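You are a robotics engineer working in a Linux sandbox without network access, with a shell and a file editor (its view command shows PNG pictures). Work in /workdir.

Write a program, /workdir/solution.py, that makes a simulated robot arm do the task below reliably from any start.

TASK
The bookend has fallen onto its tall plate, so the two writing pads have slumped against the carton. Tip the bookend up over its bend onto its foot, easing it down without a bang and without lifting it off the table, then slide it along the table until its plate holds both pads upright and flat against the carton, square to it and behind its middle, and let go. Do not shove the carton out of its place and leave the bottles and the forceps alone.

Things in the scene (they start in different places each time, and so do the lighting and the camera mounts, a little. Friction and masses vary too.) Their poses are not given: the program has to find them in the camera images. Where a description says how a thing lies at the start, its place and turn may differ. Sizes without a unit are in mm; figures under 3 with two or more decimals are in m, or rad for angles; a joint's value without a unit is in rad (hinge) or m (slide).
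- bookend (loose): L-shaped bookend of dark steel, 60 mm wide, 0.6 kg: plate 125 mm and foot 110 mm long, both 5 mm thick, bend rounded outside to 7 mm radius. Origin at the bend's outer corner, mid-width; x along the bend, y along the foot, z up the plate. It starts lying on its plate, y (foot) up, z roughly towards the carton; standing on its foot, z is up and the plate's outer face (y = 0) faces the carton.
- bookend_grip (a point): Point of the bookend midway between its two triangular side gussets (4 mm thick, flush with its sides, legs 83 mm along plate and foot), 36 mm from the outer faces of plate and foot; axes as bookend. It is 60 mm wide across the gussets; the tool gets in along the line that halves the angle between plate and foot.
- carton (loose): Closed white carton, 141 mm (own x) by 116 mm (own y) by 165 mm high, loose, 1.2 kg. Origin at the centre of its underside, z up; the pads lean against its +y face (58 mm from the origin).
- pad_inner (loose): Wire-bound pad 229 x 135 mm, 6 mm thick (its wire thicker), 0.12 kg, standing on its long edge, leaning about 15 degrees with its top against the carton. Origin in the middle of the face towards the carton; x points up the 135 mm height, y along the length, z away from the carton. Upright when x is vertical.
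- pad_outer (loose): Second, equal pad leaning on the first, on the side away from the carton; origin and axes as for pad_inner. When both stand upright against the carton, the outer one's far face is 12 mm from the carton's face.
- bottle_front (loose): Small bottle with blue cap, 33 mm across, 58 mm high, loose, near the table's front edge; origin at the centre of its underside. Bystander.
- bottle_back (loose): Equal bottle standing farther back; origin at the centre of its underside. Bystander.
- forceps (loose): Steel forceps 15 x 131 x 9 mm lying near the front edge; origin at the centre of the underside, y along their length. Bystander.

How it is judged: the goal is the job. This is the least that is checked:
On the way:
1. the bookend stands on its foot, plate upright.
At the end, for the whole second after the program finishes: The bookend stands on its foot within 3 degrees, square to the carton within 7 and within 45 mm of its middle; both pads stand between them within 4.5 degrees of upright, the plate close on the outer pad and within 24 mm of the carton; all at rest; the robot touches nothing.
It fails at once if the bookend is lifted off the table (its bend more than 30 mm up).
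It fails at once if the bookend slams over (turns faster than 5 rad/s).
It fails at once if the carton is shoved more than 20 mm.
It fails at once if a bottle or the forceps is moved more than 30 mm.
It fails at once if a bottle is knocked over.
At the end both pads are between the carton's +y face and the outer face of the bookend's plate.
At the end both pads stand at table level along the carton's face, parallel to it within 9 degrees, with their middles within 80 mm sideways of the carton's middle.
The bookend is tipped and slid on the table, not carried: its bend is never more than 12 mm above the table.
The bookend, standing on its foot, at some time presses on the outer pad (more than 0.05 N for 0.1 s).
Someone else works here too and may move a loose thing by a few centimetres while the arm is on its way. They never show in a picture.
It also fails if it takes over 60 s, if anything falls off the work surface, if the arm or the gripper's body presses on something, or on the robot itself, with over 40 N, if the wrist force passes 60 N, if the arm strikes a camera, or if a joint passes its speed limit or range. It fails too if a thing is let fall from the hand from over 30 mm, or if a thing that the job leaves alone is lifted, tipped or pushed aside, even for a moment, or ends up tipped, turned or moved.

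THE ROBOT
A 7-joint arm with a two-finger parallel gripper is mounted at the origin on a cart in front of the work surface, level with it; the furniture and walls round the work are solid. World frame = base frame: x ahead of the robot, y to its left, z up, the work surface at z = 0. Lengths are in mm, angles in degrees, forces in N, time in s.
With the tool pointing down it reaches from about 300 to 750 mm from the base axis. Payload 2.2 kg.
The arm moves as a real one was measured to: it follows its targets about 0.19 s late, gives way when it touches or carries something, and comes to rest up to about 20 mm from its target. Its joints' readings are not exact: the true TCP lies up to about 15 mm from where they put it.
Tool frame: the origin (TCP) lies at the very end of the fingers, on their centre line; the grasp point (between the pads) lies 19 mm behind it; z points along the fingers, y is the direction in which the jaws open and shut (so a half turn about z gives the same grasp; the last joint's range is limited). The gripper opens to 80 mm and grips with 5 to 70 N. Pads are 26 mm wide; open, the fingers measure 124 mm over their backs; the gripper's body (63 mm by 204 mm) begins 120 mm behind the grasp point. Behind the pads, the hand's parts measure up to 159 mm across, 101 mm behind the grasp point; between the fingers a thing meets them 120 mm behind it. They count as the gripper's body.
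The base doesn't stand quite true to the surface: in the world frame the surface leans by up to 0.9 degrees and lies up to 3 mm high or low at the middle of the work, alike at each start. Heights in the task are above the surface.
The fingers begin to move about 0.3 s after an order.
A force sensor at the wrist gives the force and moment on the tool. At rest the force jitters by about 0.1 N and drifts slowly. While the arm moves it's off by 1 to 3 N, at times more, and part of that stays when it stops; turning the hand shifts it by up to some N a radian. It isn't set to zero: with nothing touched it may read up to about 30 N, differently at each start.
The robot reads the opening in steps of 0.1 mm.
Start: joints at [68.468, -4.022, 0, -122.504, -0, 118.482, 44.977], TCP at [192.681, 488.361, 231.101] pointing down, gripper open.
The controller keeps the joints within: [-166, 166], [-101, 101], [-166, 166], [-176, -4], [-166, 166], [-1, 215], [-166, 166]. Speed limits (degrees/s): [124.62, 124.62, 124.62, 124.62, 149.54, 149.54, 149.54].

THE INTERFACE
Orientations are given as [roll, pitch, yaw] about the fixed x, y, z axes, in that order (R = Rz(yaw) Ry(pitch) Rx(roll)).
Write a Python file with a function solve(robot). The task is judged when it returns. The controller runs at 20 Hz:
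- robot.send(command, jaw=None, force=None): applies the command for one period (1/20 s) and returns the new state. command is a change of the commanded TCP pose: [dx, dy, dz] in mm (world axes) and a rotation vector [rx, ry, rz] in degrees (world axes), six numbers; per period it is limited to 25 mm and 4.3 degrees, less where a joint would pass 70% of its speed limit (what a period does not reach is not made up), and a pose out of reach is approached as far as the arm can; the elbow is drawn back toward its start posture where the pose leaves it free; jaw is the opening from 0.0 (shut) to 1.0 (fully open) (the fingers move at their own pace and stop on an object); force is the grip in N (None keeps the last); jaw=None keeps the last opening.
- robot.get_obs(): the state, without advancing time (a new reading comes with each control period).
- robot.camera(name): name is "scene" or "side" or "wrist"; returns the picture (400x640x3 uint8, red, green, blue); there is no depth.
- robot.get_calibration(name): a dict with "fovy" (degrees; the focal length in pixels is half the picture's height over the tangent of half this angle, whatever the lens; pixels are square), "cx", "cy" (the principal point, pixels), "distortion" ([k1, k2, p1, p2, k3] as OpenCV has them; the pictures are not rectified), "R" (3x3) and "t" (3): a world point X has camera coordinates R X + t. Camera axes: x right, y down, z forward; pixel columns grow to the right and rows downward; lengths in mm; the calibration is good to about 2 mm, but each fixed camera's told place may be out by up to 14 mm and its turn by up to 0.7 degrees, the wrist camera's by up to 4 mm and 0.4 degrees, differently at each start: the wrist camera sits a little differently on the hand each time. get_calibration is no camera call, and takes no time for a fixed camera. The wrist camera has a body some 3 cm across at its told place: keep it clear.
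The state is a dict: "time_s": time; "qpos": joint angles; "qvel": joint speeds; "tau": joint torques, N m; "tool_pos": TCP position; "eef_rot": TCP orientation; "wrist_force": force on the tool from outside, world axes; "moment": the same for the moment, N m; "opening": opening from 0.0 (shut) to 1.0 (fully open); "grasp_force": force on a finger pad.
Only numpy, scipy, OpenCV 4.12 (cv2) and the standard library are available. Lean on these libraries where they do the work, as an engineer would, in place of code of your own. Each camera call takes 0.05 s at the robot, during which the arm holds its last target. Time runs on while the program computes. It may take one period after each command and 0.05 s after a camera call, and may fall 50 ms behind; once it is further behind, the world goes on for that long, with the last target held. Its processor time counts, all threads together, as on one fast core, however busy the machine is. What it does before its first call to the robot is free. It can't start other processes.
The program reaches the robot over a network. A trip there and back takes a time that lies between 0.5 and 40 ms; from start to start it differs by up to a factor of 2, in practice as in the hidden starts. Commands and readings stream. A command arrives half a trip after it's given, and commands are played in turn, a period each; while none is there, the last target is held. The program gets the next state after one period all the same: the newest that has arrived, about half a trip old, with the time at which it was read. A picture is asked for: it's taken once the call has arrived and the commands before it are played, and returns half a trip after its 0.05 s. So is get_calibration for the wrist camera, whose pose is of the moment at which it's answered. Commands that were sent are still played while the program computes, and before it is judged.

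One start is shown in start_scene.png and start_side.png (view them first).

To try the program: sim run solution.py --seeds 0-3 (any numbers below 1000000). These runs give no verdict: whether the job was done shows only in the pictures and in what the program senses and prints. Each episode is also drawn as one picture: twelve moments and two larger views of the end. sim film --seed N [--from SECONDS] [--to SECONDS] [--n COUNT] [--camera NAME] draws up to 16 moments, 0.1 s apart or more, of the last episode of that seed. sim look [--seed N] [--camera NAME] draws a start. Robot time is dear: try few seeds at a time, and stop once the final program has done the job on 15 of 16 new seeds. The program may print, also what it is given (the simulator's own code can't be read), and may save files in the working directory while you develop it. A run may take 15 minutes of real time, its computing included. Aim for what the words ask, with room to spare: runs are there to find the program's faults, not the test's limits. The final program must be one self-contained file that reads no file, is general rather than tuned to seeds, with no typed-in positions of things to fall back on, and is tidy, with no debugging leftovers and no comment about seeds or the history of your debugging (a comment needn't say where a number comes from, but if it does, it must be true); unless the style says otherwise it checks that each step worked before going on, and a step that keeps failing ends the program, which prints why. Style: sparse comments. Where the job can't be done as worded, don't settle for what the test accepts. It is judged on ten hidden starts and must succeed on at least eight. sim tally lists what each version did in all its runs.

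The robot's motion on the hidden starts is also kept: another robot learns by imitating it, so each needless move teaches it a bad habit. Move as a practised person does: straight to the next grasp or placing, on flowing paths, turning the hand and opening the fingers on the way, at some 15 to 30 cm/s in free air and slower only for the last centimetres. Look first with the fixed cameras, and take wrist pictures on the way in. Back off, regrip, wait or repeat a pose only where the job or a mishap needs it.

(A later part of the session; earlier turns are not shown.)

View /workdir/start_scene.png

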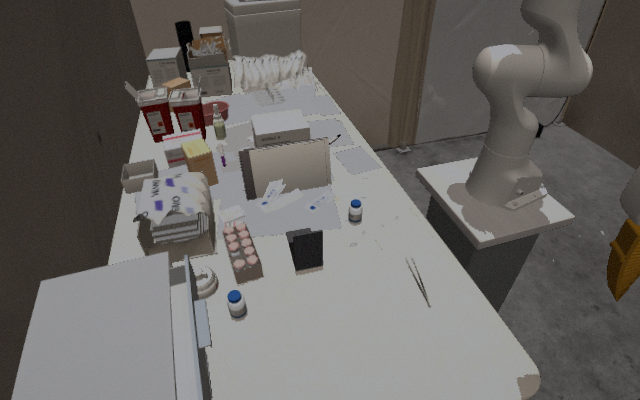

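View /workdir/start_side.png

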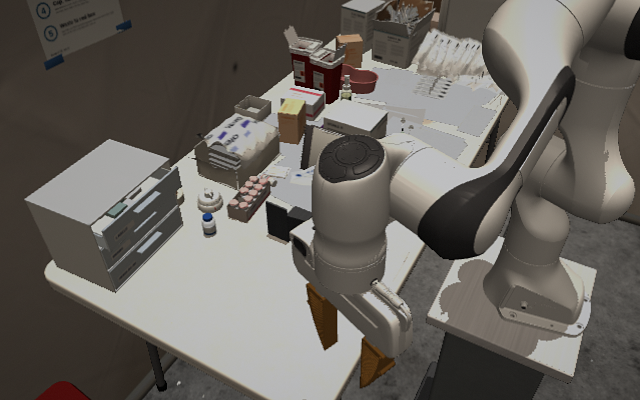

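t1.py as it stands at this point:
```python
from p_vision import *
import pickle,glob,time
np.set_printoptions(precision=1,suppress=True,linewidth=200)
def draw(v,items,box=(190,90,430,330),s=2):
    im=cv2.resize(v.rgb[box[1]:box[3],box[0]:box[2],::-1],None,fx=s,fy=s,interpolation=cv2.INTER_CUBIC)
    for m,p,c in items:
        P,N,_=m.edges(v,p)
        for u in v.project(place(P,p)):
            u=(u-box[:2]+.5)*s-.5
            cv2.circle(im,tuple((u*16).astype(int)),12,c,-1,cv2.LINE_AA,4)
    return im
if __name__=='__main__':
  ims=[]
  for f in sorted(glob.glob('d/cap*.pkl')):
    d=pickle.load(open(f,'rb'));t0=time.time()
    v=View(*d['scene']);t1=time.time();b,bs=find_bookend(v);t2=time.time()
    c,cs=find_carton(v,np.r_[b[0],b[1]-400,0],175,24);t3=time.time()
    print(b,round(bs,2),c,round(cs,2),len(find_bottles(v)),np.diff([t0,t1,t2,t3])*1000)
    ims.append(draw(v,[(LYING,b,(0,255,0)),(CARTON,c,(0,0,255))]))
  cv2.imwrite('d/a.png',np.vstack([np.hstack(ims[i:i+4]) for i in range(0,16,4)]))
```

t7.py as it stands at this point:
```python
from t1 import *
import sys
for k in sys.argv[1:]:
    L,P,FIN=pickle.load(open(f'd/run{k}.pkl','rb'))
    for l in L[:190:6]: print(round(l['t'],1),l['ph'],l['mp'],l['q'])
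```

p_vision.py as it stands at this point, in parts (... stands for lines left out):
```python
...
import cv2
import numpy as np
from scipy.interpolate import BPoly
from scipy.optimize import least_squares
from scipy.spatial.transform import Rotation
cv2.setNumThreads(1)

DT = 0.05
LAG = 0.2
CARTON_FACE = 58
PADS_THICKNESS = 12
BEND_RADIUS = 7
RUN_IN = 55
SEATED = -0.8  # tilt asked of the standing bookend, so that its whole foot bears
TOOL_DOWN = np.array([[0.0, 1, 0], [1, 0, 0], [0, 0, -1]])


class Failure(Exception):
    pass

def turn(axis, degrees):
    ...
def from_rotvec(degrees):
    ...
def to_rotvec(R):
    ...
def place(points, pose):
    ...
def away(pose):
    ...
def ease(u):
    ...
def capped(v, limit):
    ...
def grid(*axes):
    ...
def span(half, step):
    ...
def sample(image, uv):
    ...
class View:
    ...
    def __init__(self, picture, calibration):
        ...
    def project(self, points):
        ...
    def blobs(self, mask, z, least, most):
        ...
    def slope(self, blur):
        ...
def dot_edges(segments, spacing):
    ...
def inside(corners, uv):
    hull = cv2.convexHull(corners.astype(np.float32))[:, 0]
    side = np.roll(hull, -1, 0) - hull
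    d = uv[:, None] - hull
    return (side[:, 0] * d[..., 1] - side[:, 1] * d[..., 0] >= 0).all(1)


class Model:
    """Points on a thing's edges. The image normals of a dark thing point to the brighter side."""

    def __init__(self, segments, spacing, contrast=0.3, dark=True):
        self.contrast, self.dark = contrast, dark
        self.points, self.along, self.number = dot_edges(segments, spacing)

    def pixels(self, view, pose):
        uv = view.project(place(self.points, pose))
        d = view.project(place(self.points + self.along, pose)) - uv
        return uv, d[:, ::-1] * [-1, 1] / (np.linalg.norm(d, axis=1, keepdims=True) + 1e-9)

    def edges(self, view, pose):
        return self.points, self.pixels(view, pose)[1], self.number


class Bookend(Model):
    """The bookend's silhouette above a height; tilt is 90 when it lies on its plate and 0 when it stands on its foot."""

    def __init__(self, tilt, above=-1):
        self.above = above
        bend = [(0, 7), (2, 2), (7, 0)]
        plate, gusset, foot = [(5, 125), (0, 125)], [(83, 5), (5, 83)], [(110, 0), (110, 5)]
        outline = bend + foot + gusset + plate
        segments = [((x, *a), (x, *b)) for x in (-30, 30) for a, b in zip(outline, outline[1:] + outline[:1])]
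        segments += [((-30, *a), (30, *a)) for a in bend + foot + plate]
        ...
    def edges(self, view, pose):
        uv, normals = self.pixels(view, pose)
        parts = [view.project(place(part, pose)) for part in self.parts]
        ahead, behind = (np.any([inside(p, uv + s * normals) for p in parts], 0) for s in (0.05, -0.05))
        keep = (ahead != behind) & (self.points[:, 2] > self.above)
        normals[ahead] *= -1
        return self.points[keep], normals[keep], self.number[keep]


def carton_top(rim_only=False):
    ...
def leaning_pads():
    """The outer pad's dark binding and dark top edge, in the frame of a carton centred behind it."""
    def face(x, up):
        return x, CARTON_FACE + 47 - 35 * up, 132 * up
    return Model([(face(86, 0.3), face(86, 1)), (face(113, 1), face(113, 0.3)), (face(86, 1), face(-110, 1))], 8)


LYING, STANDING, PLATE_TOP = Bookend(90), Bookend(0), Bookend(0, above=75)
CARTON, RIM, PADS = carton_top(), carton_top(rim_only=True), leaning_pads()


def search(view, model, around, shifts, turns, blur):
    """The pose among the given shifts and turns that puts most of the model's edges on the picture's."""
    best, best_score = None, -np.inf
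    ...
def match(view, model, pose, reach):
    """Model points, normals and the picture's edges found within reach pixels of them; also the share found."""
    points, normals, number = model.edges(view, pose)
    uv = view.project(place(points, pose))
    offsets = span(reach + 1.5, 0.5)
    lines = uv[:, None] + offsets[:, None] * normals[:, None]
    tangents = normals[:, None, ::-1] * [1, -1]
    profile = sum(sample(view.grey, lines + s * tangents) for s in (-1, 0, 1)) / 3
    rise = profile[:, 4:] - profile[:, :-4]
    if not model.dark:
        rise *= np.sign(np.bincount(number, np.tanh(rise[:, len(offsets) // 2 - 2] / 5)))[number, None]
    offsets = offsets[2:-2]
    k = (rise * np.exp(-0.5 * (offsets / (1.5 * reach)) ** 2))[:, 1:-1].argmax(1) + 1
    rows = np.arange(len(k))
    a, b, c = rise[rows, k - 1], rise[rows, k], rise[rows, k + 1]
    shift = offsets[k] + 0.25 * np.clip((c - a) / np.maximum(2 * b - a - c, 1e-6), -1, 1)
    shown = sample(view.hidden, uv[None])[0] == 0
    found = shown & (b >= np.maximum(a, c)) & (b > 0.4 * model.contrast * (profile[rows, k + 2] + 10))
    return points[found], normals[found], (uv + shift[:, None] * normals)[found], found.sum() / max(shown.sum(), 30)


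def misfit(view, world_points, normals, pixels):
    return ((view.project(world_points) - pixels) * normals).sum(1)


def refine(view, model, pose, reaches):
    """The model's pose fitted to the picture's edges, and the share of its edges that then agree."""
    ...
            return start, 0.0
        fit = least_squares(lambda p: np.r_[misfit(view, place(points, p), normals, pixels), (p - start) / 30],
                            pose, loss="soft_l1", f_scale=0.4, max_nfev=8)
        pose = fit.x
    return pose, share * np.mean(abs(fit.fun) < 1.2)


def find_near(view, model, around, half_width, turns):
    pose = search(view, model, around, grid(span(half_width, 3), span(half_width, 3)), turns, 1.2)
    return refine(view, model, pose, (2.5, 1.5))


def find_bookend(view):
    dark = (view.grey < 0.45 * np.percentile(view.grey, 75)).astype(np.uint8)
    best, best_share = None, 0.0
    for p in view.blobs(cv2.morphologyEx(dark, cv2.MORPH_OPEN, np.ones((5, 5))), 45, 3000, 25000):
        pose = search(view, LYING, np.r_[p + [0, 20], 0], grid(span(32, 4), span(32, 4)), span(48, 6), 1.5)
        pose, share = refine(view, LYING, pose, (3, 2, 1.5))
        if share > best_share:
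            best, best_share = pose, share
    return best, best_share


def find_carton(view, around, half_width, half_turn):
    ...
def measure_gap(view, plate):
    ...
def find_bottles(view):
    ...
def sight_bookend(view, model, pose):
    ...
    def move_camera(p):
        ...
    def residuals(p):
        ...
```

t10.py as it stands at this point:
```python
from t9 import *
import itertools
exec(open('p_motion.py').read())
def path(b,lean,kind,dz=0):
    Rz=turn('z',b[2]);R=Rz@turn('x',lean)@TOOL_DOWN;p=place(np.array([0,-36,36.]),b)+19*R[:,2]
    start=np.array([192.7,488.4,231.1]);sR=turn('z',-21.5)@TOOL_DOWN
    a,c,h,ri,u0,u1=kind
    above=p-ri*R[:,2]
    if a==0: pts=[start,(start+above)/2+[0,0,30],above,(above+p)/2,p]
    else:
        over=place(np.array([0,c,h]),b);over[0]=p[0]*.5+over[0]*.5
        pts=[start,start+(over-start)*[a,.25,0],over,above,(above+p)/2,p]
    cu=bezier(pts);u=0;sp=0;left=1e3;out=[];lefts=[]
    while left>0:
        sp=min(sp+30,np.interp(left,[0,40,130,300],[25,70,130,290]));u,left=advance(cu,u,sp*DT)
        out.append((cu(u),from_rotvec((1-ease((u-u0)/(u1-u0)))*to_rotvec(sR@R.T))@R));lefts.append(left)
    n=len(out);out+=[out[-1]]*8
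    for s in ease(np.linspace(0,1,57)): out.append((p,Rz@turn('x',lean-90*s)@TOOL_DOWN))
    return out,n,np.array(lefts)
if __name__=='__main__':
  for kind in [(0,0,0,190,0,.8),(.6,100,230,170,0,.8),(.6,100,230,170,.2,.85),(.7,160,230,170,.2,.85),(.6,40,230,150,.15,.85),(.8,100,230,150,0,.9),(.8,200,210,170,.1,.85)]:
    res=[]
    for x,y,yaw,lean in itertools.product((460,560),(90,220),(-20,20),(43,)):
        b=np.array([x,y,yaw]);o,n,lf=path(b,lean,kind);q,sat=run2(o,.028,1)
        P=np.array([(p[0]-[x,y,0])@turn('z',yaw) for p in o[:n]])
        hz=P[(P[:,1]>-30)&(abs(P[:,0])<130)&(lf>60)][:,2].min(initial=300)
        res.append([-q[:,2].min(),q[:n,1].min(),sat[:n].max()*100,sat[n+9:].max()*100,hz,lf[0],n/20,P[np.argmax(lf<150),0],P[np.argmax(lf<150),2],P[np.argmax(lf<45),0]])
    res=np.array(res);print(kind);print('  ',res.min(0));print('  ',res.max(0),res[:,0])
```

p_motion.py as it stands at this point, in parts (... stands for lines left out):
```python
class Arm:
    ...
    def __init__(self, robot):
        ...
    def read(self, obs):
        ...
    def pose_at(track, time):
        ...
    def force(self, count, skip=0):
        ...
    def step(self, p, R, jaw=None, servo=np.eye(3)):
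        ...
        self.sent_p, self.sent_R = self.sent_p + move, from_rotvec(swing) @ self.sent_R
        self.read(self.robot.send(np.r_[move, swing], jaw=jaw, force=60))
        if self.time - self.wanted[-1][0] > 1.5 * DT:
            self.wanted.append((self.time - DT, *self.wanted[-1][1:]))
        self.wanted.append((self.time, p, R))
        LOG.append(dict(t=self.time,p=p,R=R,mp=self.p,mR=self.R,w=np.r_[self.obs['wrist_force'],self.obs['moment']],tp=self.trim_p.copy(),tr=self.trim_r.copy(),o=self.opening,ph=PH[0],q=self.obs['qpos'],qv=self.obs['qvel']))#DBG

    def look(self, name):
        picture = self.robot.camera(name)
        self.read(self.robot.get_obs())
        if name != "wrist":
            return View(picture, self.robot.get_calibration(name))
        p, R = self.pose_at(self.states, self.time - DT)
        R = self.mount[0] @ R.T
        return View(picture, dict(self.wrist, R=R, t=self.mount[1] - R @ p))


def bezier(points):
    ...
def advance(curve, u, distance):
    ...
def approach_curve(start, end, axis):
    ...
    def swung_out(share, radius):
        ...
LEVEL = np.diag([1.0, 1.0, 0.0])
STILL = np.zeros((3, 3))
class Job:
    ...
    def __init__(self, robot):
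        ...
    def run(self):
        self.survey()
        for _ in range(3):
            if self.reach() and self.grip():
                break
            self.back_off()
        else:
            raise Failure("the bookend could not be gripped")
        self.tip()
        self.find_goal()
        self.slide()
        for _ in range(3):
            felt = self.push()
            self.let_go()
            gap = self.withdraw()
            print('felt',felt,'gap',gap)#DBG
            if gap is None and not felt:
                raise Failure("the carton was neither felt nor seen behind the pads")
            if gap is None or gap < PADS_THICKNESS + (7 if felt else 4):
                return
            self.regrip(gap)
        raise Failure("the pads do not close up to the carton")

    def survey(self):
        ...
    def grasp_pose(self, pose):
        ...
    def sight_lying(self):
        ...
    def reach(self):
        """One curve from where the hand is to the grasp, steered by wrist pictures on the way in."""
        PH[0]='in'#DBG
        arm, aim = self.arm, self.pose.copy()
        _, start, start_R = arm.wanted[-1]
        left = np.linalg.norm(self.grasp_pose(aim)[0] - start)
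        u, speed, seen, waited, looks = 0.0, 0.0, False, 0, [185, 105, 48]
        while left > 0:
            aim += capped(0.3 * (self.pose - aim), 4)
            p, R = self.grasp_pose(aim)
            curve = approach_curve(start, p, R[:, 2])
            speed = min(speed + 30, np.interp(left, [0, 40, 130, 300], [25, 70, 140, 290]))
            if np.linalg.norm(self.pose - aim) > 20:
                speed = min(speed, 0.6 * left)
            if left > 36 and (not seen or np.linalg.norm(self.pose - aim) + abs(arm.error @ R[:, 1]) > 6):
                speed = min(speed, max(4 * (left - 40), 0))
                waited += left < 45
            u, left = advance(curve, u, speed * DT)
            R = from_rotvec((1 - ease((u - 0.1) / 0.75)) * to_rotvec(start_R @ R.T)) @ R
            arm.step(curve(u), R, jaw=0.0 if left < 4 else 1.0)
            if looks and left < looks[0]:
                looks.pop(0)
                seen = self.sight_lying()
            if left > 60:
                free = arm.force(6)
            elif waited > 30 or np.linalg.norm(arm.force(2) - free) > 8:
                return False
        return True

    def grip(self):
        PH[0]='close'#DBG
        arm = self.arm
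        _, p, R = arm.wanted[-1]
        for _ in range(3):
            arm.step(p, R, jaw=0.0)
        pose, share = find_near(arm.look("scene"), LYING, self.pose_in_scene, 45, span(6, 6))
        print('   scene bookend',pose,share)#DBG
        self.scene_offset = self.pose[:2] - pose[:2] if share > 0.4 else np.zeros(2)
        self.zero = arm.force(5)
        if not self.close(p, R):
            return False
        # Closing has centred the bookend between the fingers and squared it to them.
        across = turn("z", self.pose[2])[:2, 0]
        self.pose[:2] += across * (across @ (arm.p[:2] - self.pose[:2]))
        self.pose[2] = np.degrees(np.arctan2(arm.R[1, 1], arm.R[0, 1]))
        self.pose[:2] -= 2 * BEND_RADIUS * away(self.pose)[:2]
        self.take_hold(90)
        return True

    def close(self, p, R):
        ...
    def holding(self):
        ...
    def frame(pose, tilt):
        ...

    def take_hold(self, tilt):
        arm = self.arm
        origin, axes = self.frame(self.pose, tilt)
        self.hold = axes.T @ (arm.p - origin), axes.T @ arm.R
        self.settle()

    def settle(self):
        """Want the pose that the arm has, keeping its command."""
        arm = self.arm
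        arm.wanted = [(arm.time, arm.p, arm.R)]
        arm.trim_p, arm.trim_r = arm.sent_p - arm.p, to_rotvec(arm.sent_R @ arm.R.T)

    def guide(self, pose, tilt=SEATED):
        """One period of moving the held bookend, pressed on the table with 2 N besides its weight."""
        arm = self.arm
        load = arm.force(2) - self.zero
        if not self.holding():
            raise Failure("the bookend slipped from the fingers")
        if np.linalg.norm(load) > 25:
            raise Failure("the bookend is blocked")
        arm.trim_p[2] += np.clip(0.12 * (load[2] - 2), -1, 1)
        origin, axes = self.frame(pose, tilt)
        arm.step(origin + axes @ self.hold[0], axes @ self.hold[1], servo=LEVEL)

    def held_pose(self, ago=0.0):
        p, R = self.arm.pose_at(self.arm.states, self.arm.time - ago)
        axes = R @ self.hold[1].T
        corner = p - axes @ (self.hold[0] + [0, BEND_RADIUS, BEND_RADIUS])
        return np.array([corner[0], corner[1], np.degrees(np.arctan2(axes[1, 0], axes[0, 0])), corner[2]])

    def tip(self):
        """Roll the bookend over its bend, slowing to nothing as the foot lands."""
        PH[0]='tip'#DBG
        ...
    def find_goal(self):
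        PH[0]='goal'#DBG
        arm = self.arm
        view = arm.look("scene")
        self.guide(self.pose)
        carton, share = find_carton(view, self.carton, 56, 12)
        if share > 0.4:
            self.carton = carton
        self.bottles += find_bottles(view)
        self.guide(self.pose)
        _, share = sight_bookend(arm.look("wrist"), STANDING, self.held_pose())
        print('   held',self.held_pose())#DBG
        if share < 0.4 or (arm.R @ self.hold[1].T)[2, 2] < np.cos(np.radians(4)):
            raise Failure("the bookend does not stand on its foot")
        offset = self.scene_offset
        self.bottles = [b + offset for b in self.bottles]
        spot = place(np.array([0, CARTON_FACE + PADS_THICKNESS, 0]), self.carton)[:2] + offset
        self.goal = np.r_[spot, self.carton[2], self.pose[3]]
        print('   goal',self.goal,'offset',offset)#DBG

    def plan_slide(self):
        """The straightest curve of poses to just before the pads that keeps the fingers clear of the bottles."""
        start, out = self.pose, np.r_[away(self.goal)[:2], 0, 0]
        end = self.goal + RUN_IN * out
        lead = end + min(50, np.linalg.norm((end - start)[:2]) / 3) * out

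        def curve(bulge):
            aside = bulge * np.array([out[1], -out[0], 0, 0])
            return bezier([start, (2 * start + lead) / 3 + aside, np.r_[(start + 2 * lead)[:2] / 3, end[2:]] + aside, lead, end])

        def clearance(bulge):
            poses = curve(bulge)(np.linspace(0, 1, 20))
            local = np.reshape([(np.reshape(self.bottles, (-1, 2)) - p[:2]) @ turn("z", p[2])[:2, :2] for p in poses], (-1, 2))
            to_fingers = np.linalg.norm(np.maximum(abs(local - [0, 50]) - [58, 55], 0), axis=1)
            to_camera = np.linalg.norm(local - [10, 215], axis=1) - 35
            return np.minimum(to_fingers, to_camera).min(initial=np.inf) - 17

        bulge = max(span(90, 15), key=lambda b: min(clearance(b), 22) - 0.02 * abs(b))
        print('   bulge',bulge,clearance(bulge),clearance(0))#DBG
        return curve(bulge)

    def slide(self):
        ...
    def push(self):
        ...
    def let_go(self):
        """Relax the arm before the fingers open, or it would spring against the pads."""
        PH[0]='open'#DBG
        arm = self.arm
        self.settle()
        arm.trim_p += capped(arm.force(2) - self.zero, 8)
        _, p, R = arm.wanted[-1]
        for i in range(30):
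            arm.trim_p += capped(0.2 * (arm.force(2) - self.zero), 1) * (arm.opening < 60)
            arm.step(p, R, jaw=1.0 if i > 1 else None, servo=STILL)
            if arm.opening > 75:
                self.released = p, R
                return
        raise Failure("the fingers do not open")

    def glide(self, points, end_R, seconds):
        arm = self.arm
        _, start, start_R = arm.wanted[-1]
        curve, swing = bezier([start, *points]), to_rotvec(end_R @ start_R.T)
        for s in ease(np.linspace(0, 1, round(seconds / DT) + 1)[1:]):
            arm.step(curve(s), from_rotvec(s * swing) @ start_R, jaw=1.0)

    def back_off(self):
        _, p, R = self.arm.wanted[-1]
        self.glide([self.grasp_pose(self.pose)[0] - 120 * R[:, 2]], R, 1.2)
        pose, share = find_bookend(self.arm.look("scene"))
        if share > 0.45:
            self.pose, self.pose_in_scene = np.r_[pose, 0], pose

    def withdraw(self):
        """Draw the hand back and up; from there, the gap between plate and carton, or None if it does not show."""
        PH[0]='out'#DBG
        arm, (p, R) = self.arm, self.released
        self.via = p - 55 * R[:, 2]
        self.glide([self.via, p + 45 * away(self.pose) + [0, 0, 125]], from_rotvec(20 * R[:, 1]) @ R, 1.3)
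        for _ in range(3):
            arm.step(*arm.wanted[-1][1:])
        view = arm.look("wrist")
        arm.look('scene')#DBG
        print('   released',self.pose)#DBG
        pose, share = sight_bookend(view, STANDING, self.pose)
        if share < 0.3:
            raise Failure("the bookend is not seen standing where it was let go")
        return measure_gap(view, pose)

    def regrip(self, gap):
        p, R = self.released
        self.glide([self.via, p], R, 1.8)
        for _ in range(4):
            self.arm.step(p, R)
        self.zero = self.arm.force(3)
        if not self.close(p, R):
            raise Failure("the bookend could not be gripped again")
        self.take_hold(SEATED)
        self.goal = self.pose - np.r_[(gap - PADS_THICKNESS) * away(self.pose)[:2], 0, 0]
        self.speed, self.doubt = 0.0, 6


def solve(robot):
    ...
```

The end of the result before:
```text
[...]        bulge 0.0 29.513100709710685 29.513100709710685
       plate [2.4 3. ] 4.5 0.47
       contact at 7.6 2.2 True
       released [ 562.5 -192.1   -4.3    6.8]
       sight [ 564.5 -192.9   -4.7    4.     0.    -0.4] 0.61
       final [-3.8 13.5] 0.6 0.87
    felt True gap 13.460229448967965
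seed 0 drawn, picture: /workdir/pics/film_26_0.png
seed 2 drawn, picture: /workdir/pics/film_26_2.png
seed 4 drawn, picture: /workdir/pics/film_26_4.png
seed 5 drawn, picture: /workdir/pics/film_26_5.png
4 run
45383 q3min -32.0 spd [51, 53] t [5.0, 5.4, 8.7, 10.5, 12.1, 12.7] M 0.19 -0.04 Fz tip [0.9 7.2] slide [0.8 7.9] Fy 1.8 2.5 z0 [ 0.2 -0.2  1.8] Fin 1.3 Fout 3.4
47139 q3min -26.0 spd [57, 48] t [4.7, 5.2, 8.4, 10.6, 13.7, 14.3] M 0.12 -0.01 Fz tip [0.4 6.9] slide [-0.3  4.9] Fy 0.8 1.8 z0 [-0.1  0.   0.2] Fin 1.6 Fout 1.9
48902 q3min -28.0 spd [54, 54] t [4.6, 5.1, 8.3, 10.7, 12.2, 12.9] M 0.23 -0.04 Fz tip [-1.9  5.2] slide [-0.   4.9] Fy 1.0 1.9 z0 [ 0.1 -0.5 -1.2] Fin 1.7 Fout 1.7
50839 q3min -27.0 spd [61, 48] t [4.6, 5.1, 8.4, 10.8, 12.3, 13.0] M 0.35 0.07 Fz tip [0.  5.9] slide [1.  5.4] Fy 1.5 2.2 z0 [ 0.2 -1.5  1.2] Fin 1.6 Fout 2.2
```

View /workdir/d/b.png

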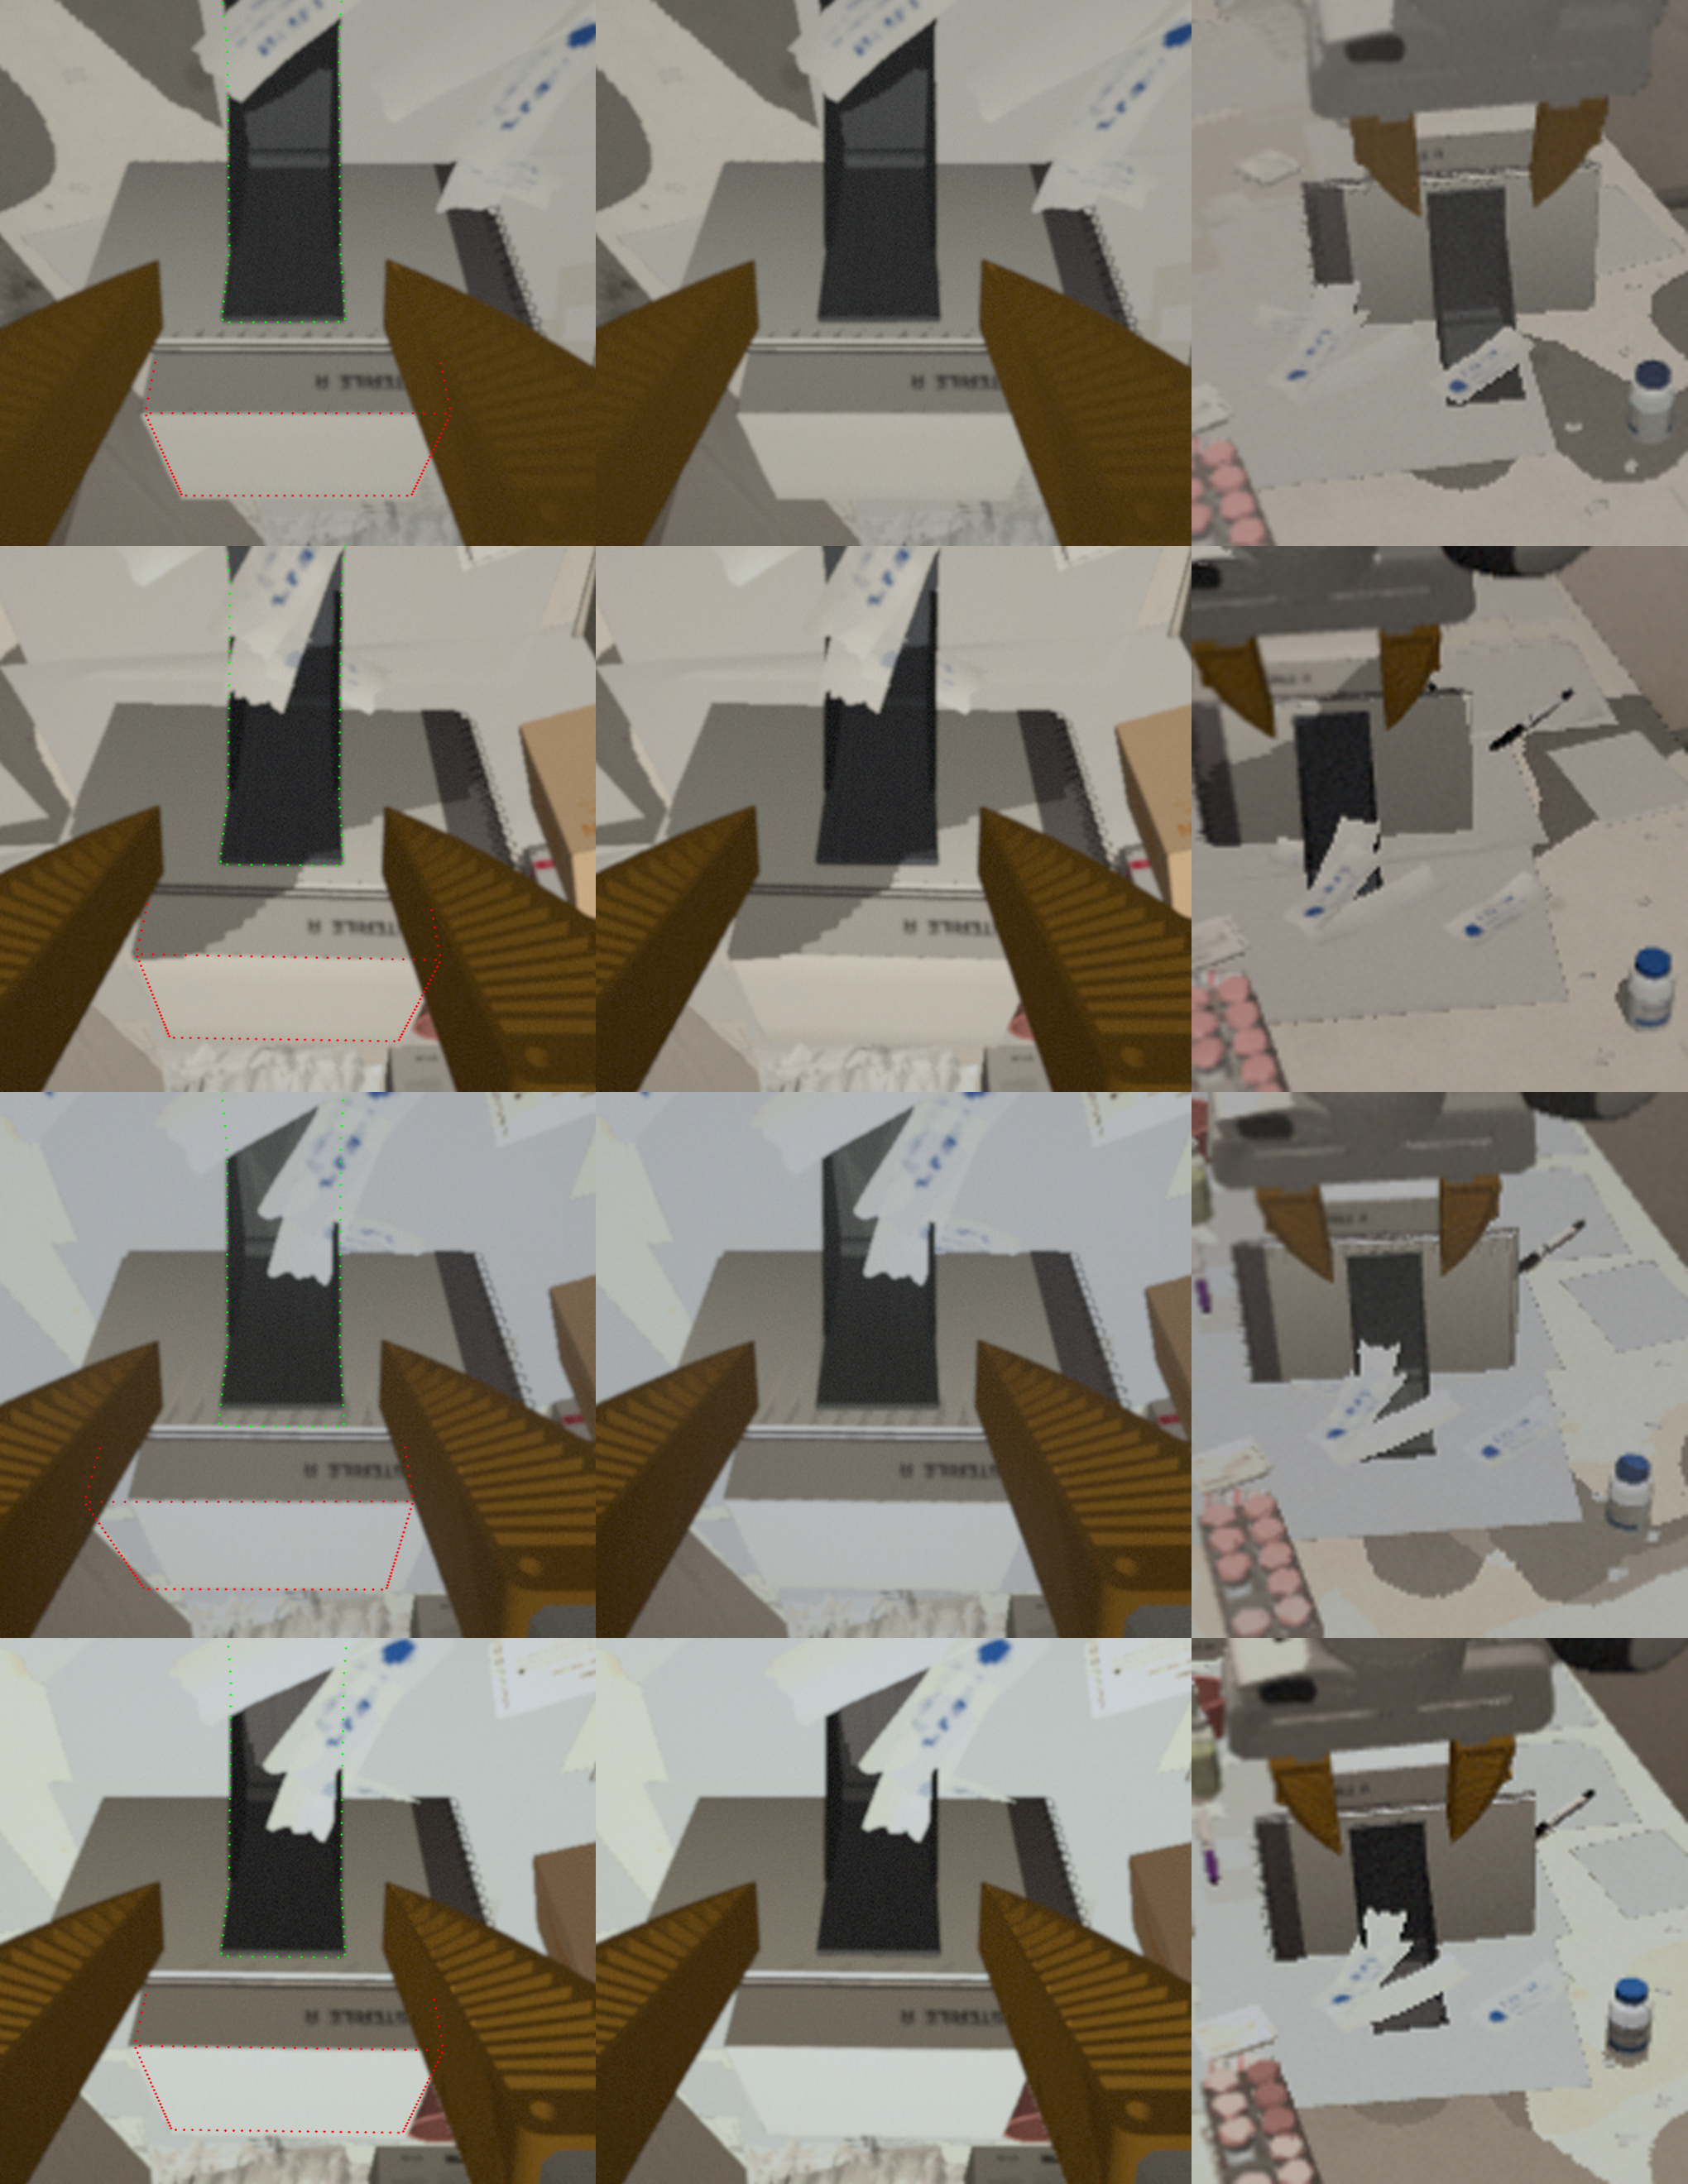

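```bash
cd /workdir; cat > t13.py <<'E'
from t1 import *
import sys
W,H=900,200;ims=[];pics=[]
for k in sys.argv[1:]:
    L,P=pickle.load(open(f'd/run{k}.pkl','rb'))[:2]
    I=[i for i,l in enumerate(L) if l['ph']=='push'];out=-L[I[-1]]['mR'][:,2]*[1,1,0];out/=np.linalg.norm(out)
    F=np.array([l['w'][:3]@out for l in L]);X=np.array([l['mp']@out for l in L])
    im=np.full((H,W,3),255,np.uint8);i0=I[0]-10;f0=np.median(F[I[0]:I[0]+8])
    for y in range(-1,6): cv2.line(im,(0,170-30*y),(W,170-30*y),(220,220,220))
    rng=range(i0,I[-1]+8)
    cv2.polylines(im,[np.array([((i-i0)*10,170-30*(F[i]-f0)) for i in rng],np.int32)],False,(0,0,255))
    cv2.polylines(im,[np.array([((i-i0)*10,170-30*(X[i-3]-X[i])/2) for i in rng],np.int32)],False,(255,0,0))
    cv2.line(im,((I[-1]-i0)*10,0),((I[-1]-i0)*10,H),(0,160,0));cv2.putText(im,k,(5,15),0,.5,0);ims.append(im)
    r=[(F[i-1:i+1].mean()-F[i-13:i-5].mean(),X[i-3]-X[i],X[i]-X[I[-1]]) for i in I];r=np.array(r);m=r[:,2]>3
    print(k,'max rise before',r[m][r[m,0].argmax()],'min gone',r[m,1].min().round(1),'moved after',(X[I[-1]]-X[I[-1]:I[-1]+8].min()).round(1))
    s=[p for p in P if p['n']=='scene' and p['ph']=='push']
    pics.append(cv2.resize(s[0]['rgb'][100:230,220:400,::-1],(260,200)) if s else np.zeros((200,260,3),np.uint8))
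cv2.imwrite('d/a.png',np.hstack([np.vstack(ims),np.vstack(pics)]))
E
python3 t13.py 45383 47139 48902 50839 50476 47124
```

View /workdir/d/a.png

```text
45383 max rise before [ 1.2  6.7 25. ] min gone 3.3 moved after 0.0
47139 max rise before [ 0.9  2.4 31.8] min gone 2.2 moved after 0.0
48902 max rise before [ 1.6  7.  34.3] min gone 3.0 moved after 0.0
50839 max rise before [ 0.9  7.  26.8] min gone 3.4 moved after 0.1
50476 max rise before [ 1.   3.5 29.6] min gone 1.9 moved after 0.1
47124 max rise before [ 3.5  0.4 11.5] min gone 0.0 moved after 1.7
```

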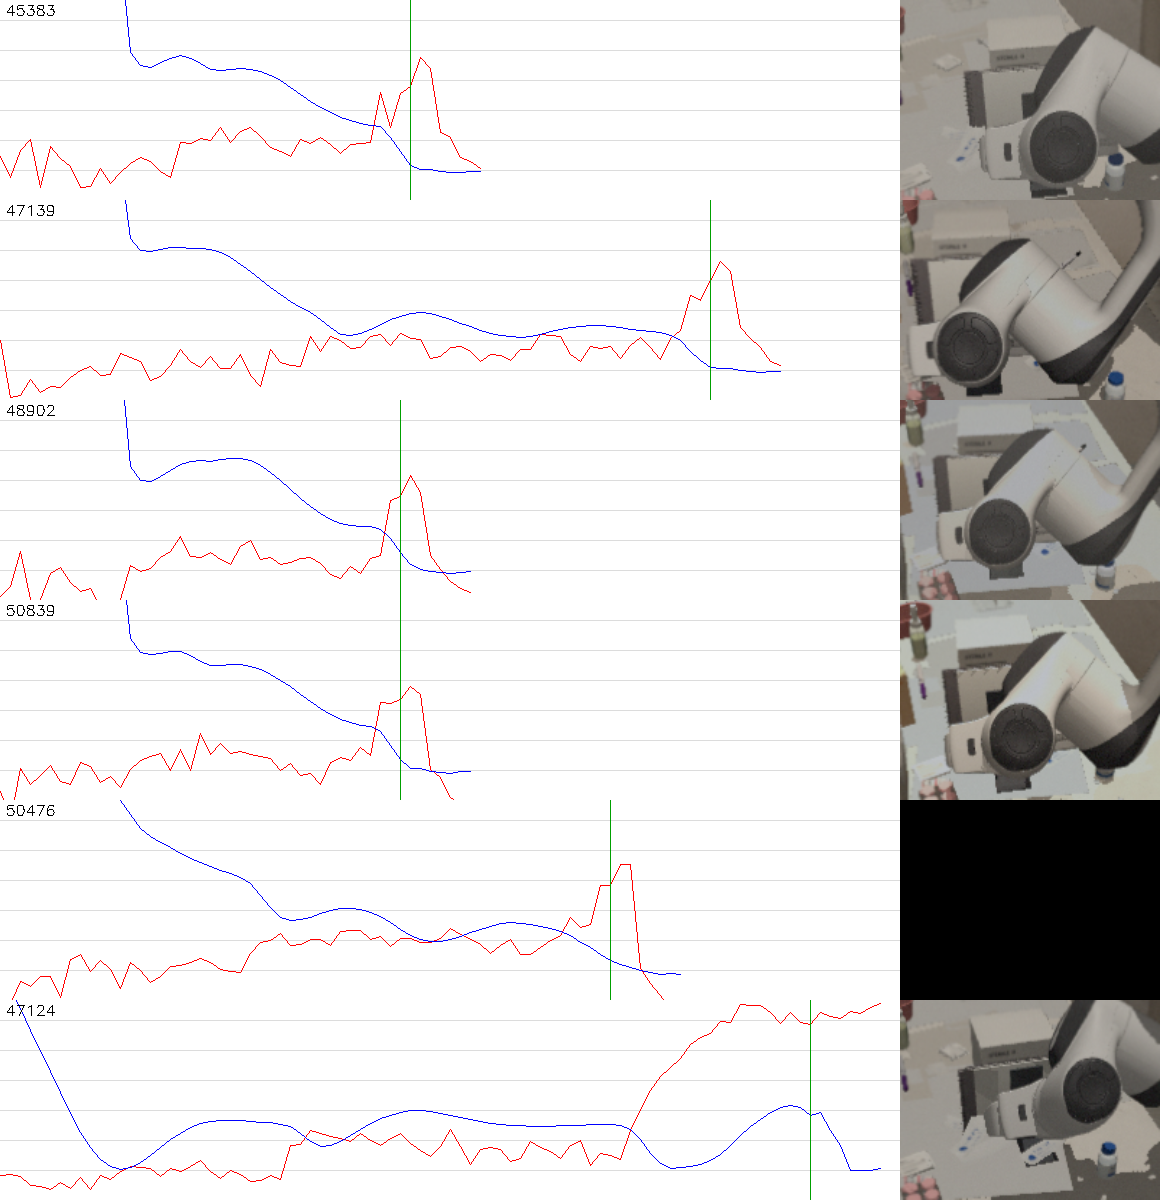

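```bash
cd /workdir; python3 - <<'E'
s=open('p_vision.py').read()
s=s.replace('''    """The bookend's silhouette above a height; tilt is 90 when it lies on its plate and 0 when it stands on its foot."""

    def __init__(self, tilt, above=-1):
        self.above = above''','''    """The bookend's silhouette; tilt is 90 when it lies on its plate and 0 when it stands on its foot."""

    def __init__(self, tilt):''').replace("keep = (ahead != behind) & (self.points[:, 2] > self.above)","keep = ahead != behind")
s=s.replace("LYING, STANDING, PLATE_TOP = Bookend(90), Bookend(0), Bookend(0, above=75)","LYING, STANDING = Bookend(90), Bookend(0)")
a=s.index('    offsets = offsets[2:-2]');b=s.index('def misfit')
s=s[:a]+'''    offsets, before, here, after = offsets[3:-3], rise[:, :-2], rise[:, 1:-1], rise[:, 2:]
    strength = np.where(here >= np.maximum(before, after), here / (profile[:, 1:-5] + 10), 0)
    k = (strength * np.exp(-0.5 * (offsets / (1.5 * reach)) ** 2)).argmax(1)
    a, b, c, strength = (v[np.arange(len(k)), k] for v in (before, here, after, strength))
    shift = offsets[k] + 0.25 * np.clip((c - a) / np.maximum(2 * b - a - c, 1e-6), -1, 1)
    shown = sample(view.hidden, uv[None])[0] == 0
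    found = shown & (strength > 0.4 * model.contrast)
    pixels = uv + shift[:, None] * normals
    return points[found], normals[found], pixels[found], found.sum() / max(shown.sum(), 30)


'''+s[b:]
s=s.replace('''def find_near(view, model, around, half_width, turns):
    pose = search(view, model, around, grid(span(half_width, 3), span(half_width, 3)), turns, 1.2)
    return refine(view, model, pose, (2.5, 1.5))
''','''def locate_bookend(view, around, half_width, half_turn):
    pose = search(view, LYING, around, grid(span(half_width, 4), span(half_width, 4)), span(half_turn, 6), 1.5)
    return refine(view, LYING, pose, (3, 2, 1.5))
''').replace('''        pose = search(view, LYING, np.r_[p + [0, 20], 0], grid(span(32, 4), span(32, 4)), span(48, 6), 1.5)
        pose, share = refine(view, LYING, pose, (3, 2, 1.5))
''','''        pose, share = locate_bookend(view, np.r_[p + [0, 20], 0], 32, 48)
''')
s=s.replace("RUN_IN = 55\n","RUN_IN = 55  # length of the straight push that ends at the carton\n")
open('p_vision.py','w').write(s)

s=open('p_motion.py').read()
s=s.replace('find_near(arm.look("scene"), LYING, self.pose_in_scene, 45, span(6, 6))','locate_bookend(arm.look("scene"), self.pose_in_scene, 48, 12)')
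a=s.index('    def plan_slide(');b=s.index('    def glide')
s=s[:a]+'''    def slide_curve(self, bulge, shift):
        """Poses from here to RUN_IN before the goal, bulging to one side and ending shifted along the carton."""
        out = np.r_[away(self.goal)[:2], 0, 0]
        aside = np.array([out[1], -out[0], 0, 0])
        start, end = self.pose, self.goal + RUN_IN * out + shift * aside
        lead = end + min(50, np.linalg.norm((end - start)[:2]) / 3) * out
        first, second = (2 * start + lead) / 3, np.r_[(start + 2 * lead)[:2] / 3, end[2:]]
        return bezier([start, first + bulge * aside, second + bulge * aside, lead, end])

    def clearance(self, curve):
        """Least distance of the bottles from the fingers and the wrist camera along the curve and the push after it."""
        poses = curve(np.linspace(0, 1, 20))
        poses = np.vstack([poses, poses[-1] - np.r_[RUN_IN * away(self.goal)[:2], 0, 0]])
        offsets = np.reshape(self.bottles, (-1, 1, 2)) - poses[:, :2]
        local = (offsets @ [1, 1j]) * np.exp(-1j * np.radians(poses[:, 2]))
        to_fingers = np.hypot(np.maximum(abs(local.real) - 58, 0), np.maximum(abs(local.imag - 45) - 45, 0))
        to_camera = abs(local - (10 + 215j)) - 35
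        return np.minimum(to_fingers, to_camera).min(initial=np.inf) - 17

    def slide(self):
        """Slide up to the pads on the straightest curve that stays clear of the bottles."""
        PH[0]='slide'#DBG

        def merit(way):
            return min(self.clearance(self.slide_curve(*way)), 20) - abs(way) @ [0.02, 0.5]

        bulge, shift = max(grid(span(90, 15), span(20, 10)), key=merit)
        path = self.slide_curve(bulge, shift)
        print('   bulge',bulge,shift,round(self.clearance(path),1))#DBG
        self.goal[:2] += shift * turn("z", self.goal[2])[:2, 0]
        u, left, self.speed = 0.0, np.inf, 0.0
        while left > 0:
            self.speed = min(self.speed + 20, np.interp(left, [0, 100], [70, 190]))
            u, left = advance(path, u, self.speed * DT)
            self.pose = path(u)
            self.guide(self.pose)

    def push(self, overrun):
        """Push the pads upright until the carton stops them, at most overrun past the goal; True if it was felt."""
        PH[0]='push'#DBG
        arm, out = self.arm, away(self.goal)
        ahead = (self.pose - self.goal)[:2] @ out[:2]
        while ahead > -overrun - 4:
            self.speed = min(self.speed + 10, np.interp(ahead, [10, RUN_IN], [18, 70]))
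            ahead -= self.speed * DT
            self.guide(self.goal + np.r_[ahead * out[:2], 0, 0])
            self.pose = self.held_pose()
            rise = (arm.force(2) - arm.force(8, skip=7)) @ out
            stalled = (arm.states[-4][1] - arm.p) @ out < 1.2
            if ahead < 25 and rise > (1.7 if stalled else 3.2):
                print('   contact at',round((self.pose - self.goal)[:2] @ out[:2],1),round(rise,1),stalled)#DBG
                return True
        return False

    def let_go(self):
        """Relax the arm before the fingers open, or it would spring against the pads."""
        PH[0]='open'#DBG
        arm = self.arm
        arm.settle()
        arm.trim_p += capped(arm.force(2) - self.zero, 8)
        _, p, R = arm.wanted[-1]
        for i in range(30):
            if self.holding():
                arm.trim_p += capped(0.2 * (arm.force(2) - self.zero), 1)
            arm.step(p, R, jaw=1.0 if i > 1 else None, servo=STILL)
            if arm.opening > 75:
                self.released = p, R
                return
        raise Failure("the fingers do not open")

'''+s[b:]
a=s.index('    def settle(');b=s.index('    def guide')
s=s[:a]+s[b:]
s=s.replace("        self.settle()\n","        arm.settle()\n")
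a=s.index('    def glide');b=s.index('    def back_off')
s=s[:a]+s[b:]
s=s.replace('''    def look(self, name):''','''    def settle(self):
        """Want the pose that the arm has, keeping its command."""
        self.wanted = [(self.time, self.p, self.R)]
        self.trim_p, self.trim_r = self.sent_p - self.p, to_rotvec(self.sent_R @ self.R.T)

    def glide(self, points, end_R, seconds):
        _, start, start_R = self.wanted[-1]
        curve, swing = bezier([start, *points]), to_rotvec(end_R @ start_R.T)
        for s in ease(np.linspace(0, 1, round(seconds / DT) + 1)[1:]):
            self.step(curve(s), from_rotvec(s * swing) @ start_R)
        for _ in range(round(LAG / DT)):
            self.step(points[-1], end_R)

    def look(self, name):''')
s=s.replace('''        _, p, R = self.arm.wanted[-1]
        self.glide([self.grasp_pose(self.pose)[0] - 120 * R[:, 2]], R, 1.2)
''','''        if self.arm.opening < 75:
            self.let_go()
        _, p, R = self.arm.wanted[-1]
        self.arm.glide([p - 90 * R[:, 2]], R, 1.0)
''')
s=s.replace("        self.glide([self.via, p + 45","        arm.glide([self.via, p + 45").replace('''        for _ in range(3):
            arm.step(*arm.wanted[-1][1:])
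''','').replace('''        self.glide([self.via, p], R, 1.8)
        for _ in range(4):
            self.arm.step(p, R)
''','''        self.arm.glide([self.via, p], R, 1.8)
''').replace("self.speed, self.doubt = 0.0, 6","self.speed = 0.0")
s=s.replace('''        for _ in range(3):
            felt = self.push()''','''        for overrun in (24, 8, 8):
            felt = self.push(overrun)''')
s=s.replace('''    def held_pose(self, ago=0.0):
        p, R = self.arm.pose_at(self.arm.states, self.arm.time - ago)
        axes = R @ self.hold[1].T
        corner = p - axes''','''    def held_pose(self):
        axes = self.arm.R @ self.hold[1].T
        corner = self.arm.p - axes''')
s=s.replace("        u, speed, seen, waited, looks = 0.0, 0.0, False, 0, [185, 105, 48]\n","        u, speed, seen, waited, looks = 0.0, 0.0, False, 0, [185, 105, 48]\n        self.zero = arm.force(3)\n").replace("free = arm.force(6)","self.zero = arm.force(6)").replace("arm.force(2) - free","arm.force(2) - self.zero")
s=s.replace("if share < 0.4 or (arm.R","if share < 0.25 or (arm.R")
open('p_motion.py','w').write(s)
E
cat > t14.py <<'E'
from t1 import *
import p_vision,sys
p_vision.FIN=[]
def mk(p,fov): return View(p['rgb'],dict(fovy=fov,cx=p['K'][0,2],cy=p['K'][1,2],distortion=np.zeros(5),R=p['R'],t=p['t']))
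ims=[]
for k,held,rel in [('48902',[528.6,178.7,-3.9,6.2],[558.5,-199.5,-8.4,7.6]),('50839',[529,192.2,14.6,5.1],[562.5,-192.1,-4.3,6.8]),('47139',[545,152,6.3,11.6],[580.1,-226.3,-7.6,13.7]),('45383',[554,110.1,-12.2,12.1],[467.4,-160.4,-10.4,10.5])]:
    P=pickle.load(open(f'd/run{k}.pkl','rb'))[1];W=[p for p in P if p['n']=='wrist']
    v=mk(W[-2],62.787185);p,s=sight_bookend(v,STANDING,np.array(held));ims.append(draw(v,[(STANDING,p,(0,255,0))],(200,40,440,400),2))
    v=mk(W[-1],62.787185);p,s=sight_bookend(v,STANDING,np.array(rel));measure_gap(v,p)
cv2.imwrite('d/b.png',np.hstack(ims))
E
python3 t14.py; OMP_NUM_THREADS=1 python3 t1.py | grep -v carton
```

View /workdir/d/b.png

```text
   sight [528.2 179.2  -3.7   5.5  -1.4  -0.1] 0.92
   sight [ 559.5 -200.    -7.5    1.6    0.1   -0.3] 0.62
   final [ 0.7 21.3] 1.6 1.0
   sight [528.6 194.1  14.4   4.8  -1.9  -0.4] 0.83
   sight [ 564.4 -193.    -4.7    3.9   -0.    -0.4] 0.65
   final [-3.7 13.7] 0.5 1.0
   sight [545.8 153.5   7.4  11.6  -0.2  -0.8] 0.82
   sight [ 581.4 -228.6   -7.7    8.4   -0.1   -0.3] 0.8
   final [-5.3 14.9] 1.8 0.85
   sight [554.4 110.5 -11.9  10.9  -1.3   0.1] 0.9
   sight [ 468.3 -165.2  -10.1    7.4   -0.1   -0.1] 0.78
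   final [-7.1 14.2] 0.8 1.0
[524.2 192.4  -3.2] 0.99 [ 537.2 -119.1    9.5] 0.82 2 [ 16.5 293.8 314.1]
[524.3 175.1  16.9] 1.0 [ 493.2 -214.2    1.5] 0.95 2 [  8.6 321.8 404.8]
[518.9 195.3   3.7] 0.84 [ 568.1 -247.8   -7.6] 0.71 2 [  4.1 122.8 150.9]
[537.1 120.7 -13.7] 0.97 [ 440.4 -231.   -10.6] 0.89 2 [  3.4 281.3 162.3]
[498.8 146.   -2.9] 0.9 [ 501.4 -181.7   -8. ] 0.84 2 [  2.9 218.6 124.7]
[486.5 197.7  10.1] 0.95 [ 562.5 -296.7    6.9] 0.82 2 [  3.  345.7 199.7]
[489.2 159.9  -4.4] 1.0 [ 554.5 -274.9   -5.5] 0.91 2 [  4.  428.1 148.3]
[528.8 137.9  10.9] 1.0 [ 497.  -222.3   -9.8] 0.87 2 [  2.8  39.  117.5]
[523.7 205.7  13.2] 0.94 [ 561.7 -251.2  -11.8] 0.92 2 [  2.8 151.8 118.9]
[500.5 168.    0.5] 0.96 [ 495.3 -196.7   -5.7] 0.86 2 [  2.9 112.6 213.4]
[513.1 178.7  -5.3] 1.0 [ 537.4 -279.3   -8.5] 0.95 2 [  3.4 148.6 128.9]
[527.  191.4  16.7] 1.0 [ 526.4 -236.7   -8.5] 0.92 2 [  4.2 160.5 177.5]
[499.8 200.   11.5] 1.0 [ 523.3 -184.4   -3. ] 0.83 2 [  4.7 214.5 194.8]
[534.7 193.8   0. ] 0.99 [ 515.3 -189.2    7.8] 0.81 2 [  4.2 163.7 182.4]
[526.3 193.4  13.7] 1.0 [ 559.4 -272.6   -4.2] 0.97 2 [  4.6 217.2 172.4]
[513.6 135.2  -3.4] 1.0 [ 515.4 -234.4    6.1] 0.82 2 [  4.3 202.4 185.7]
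```

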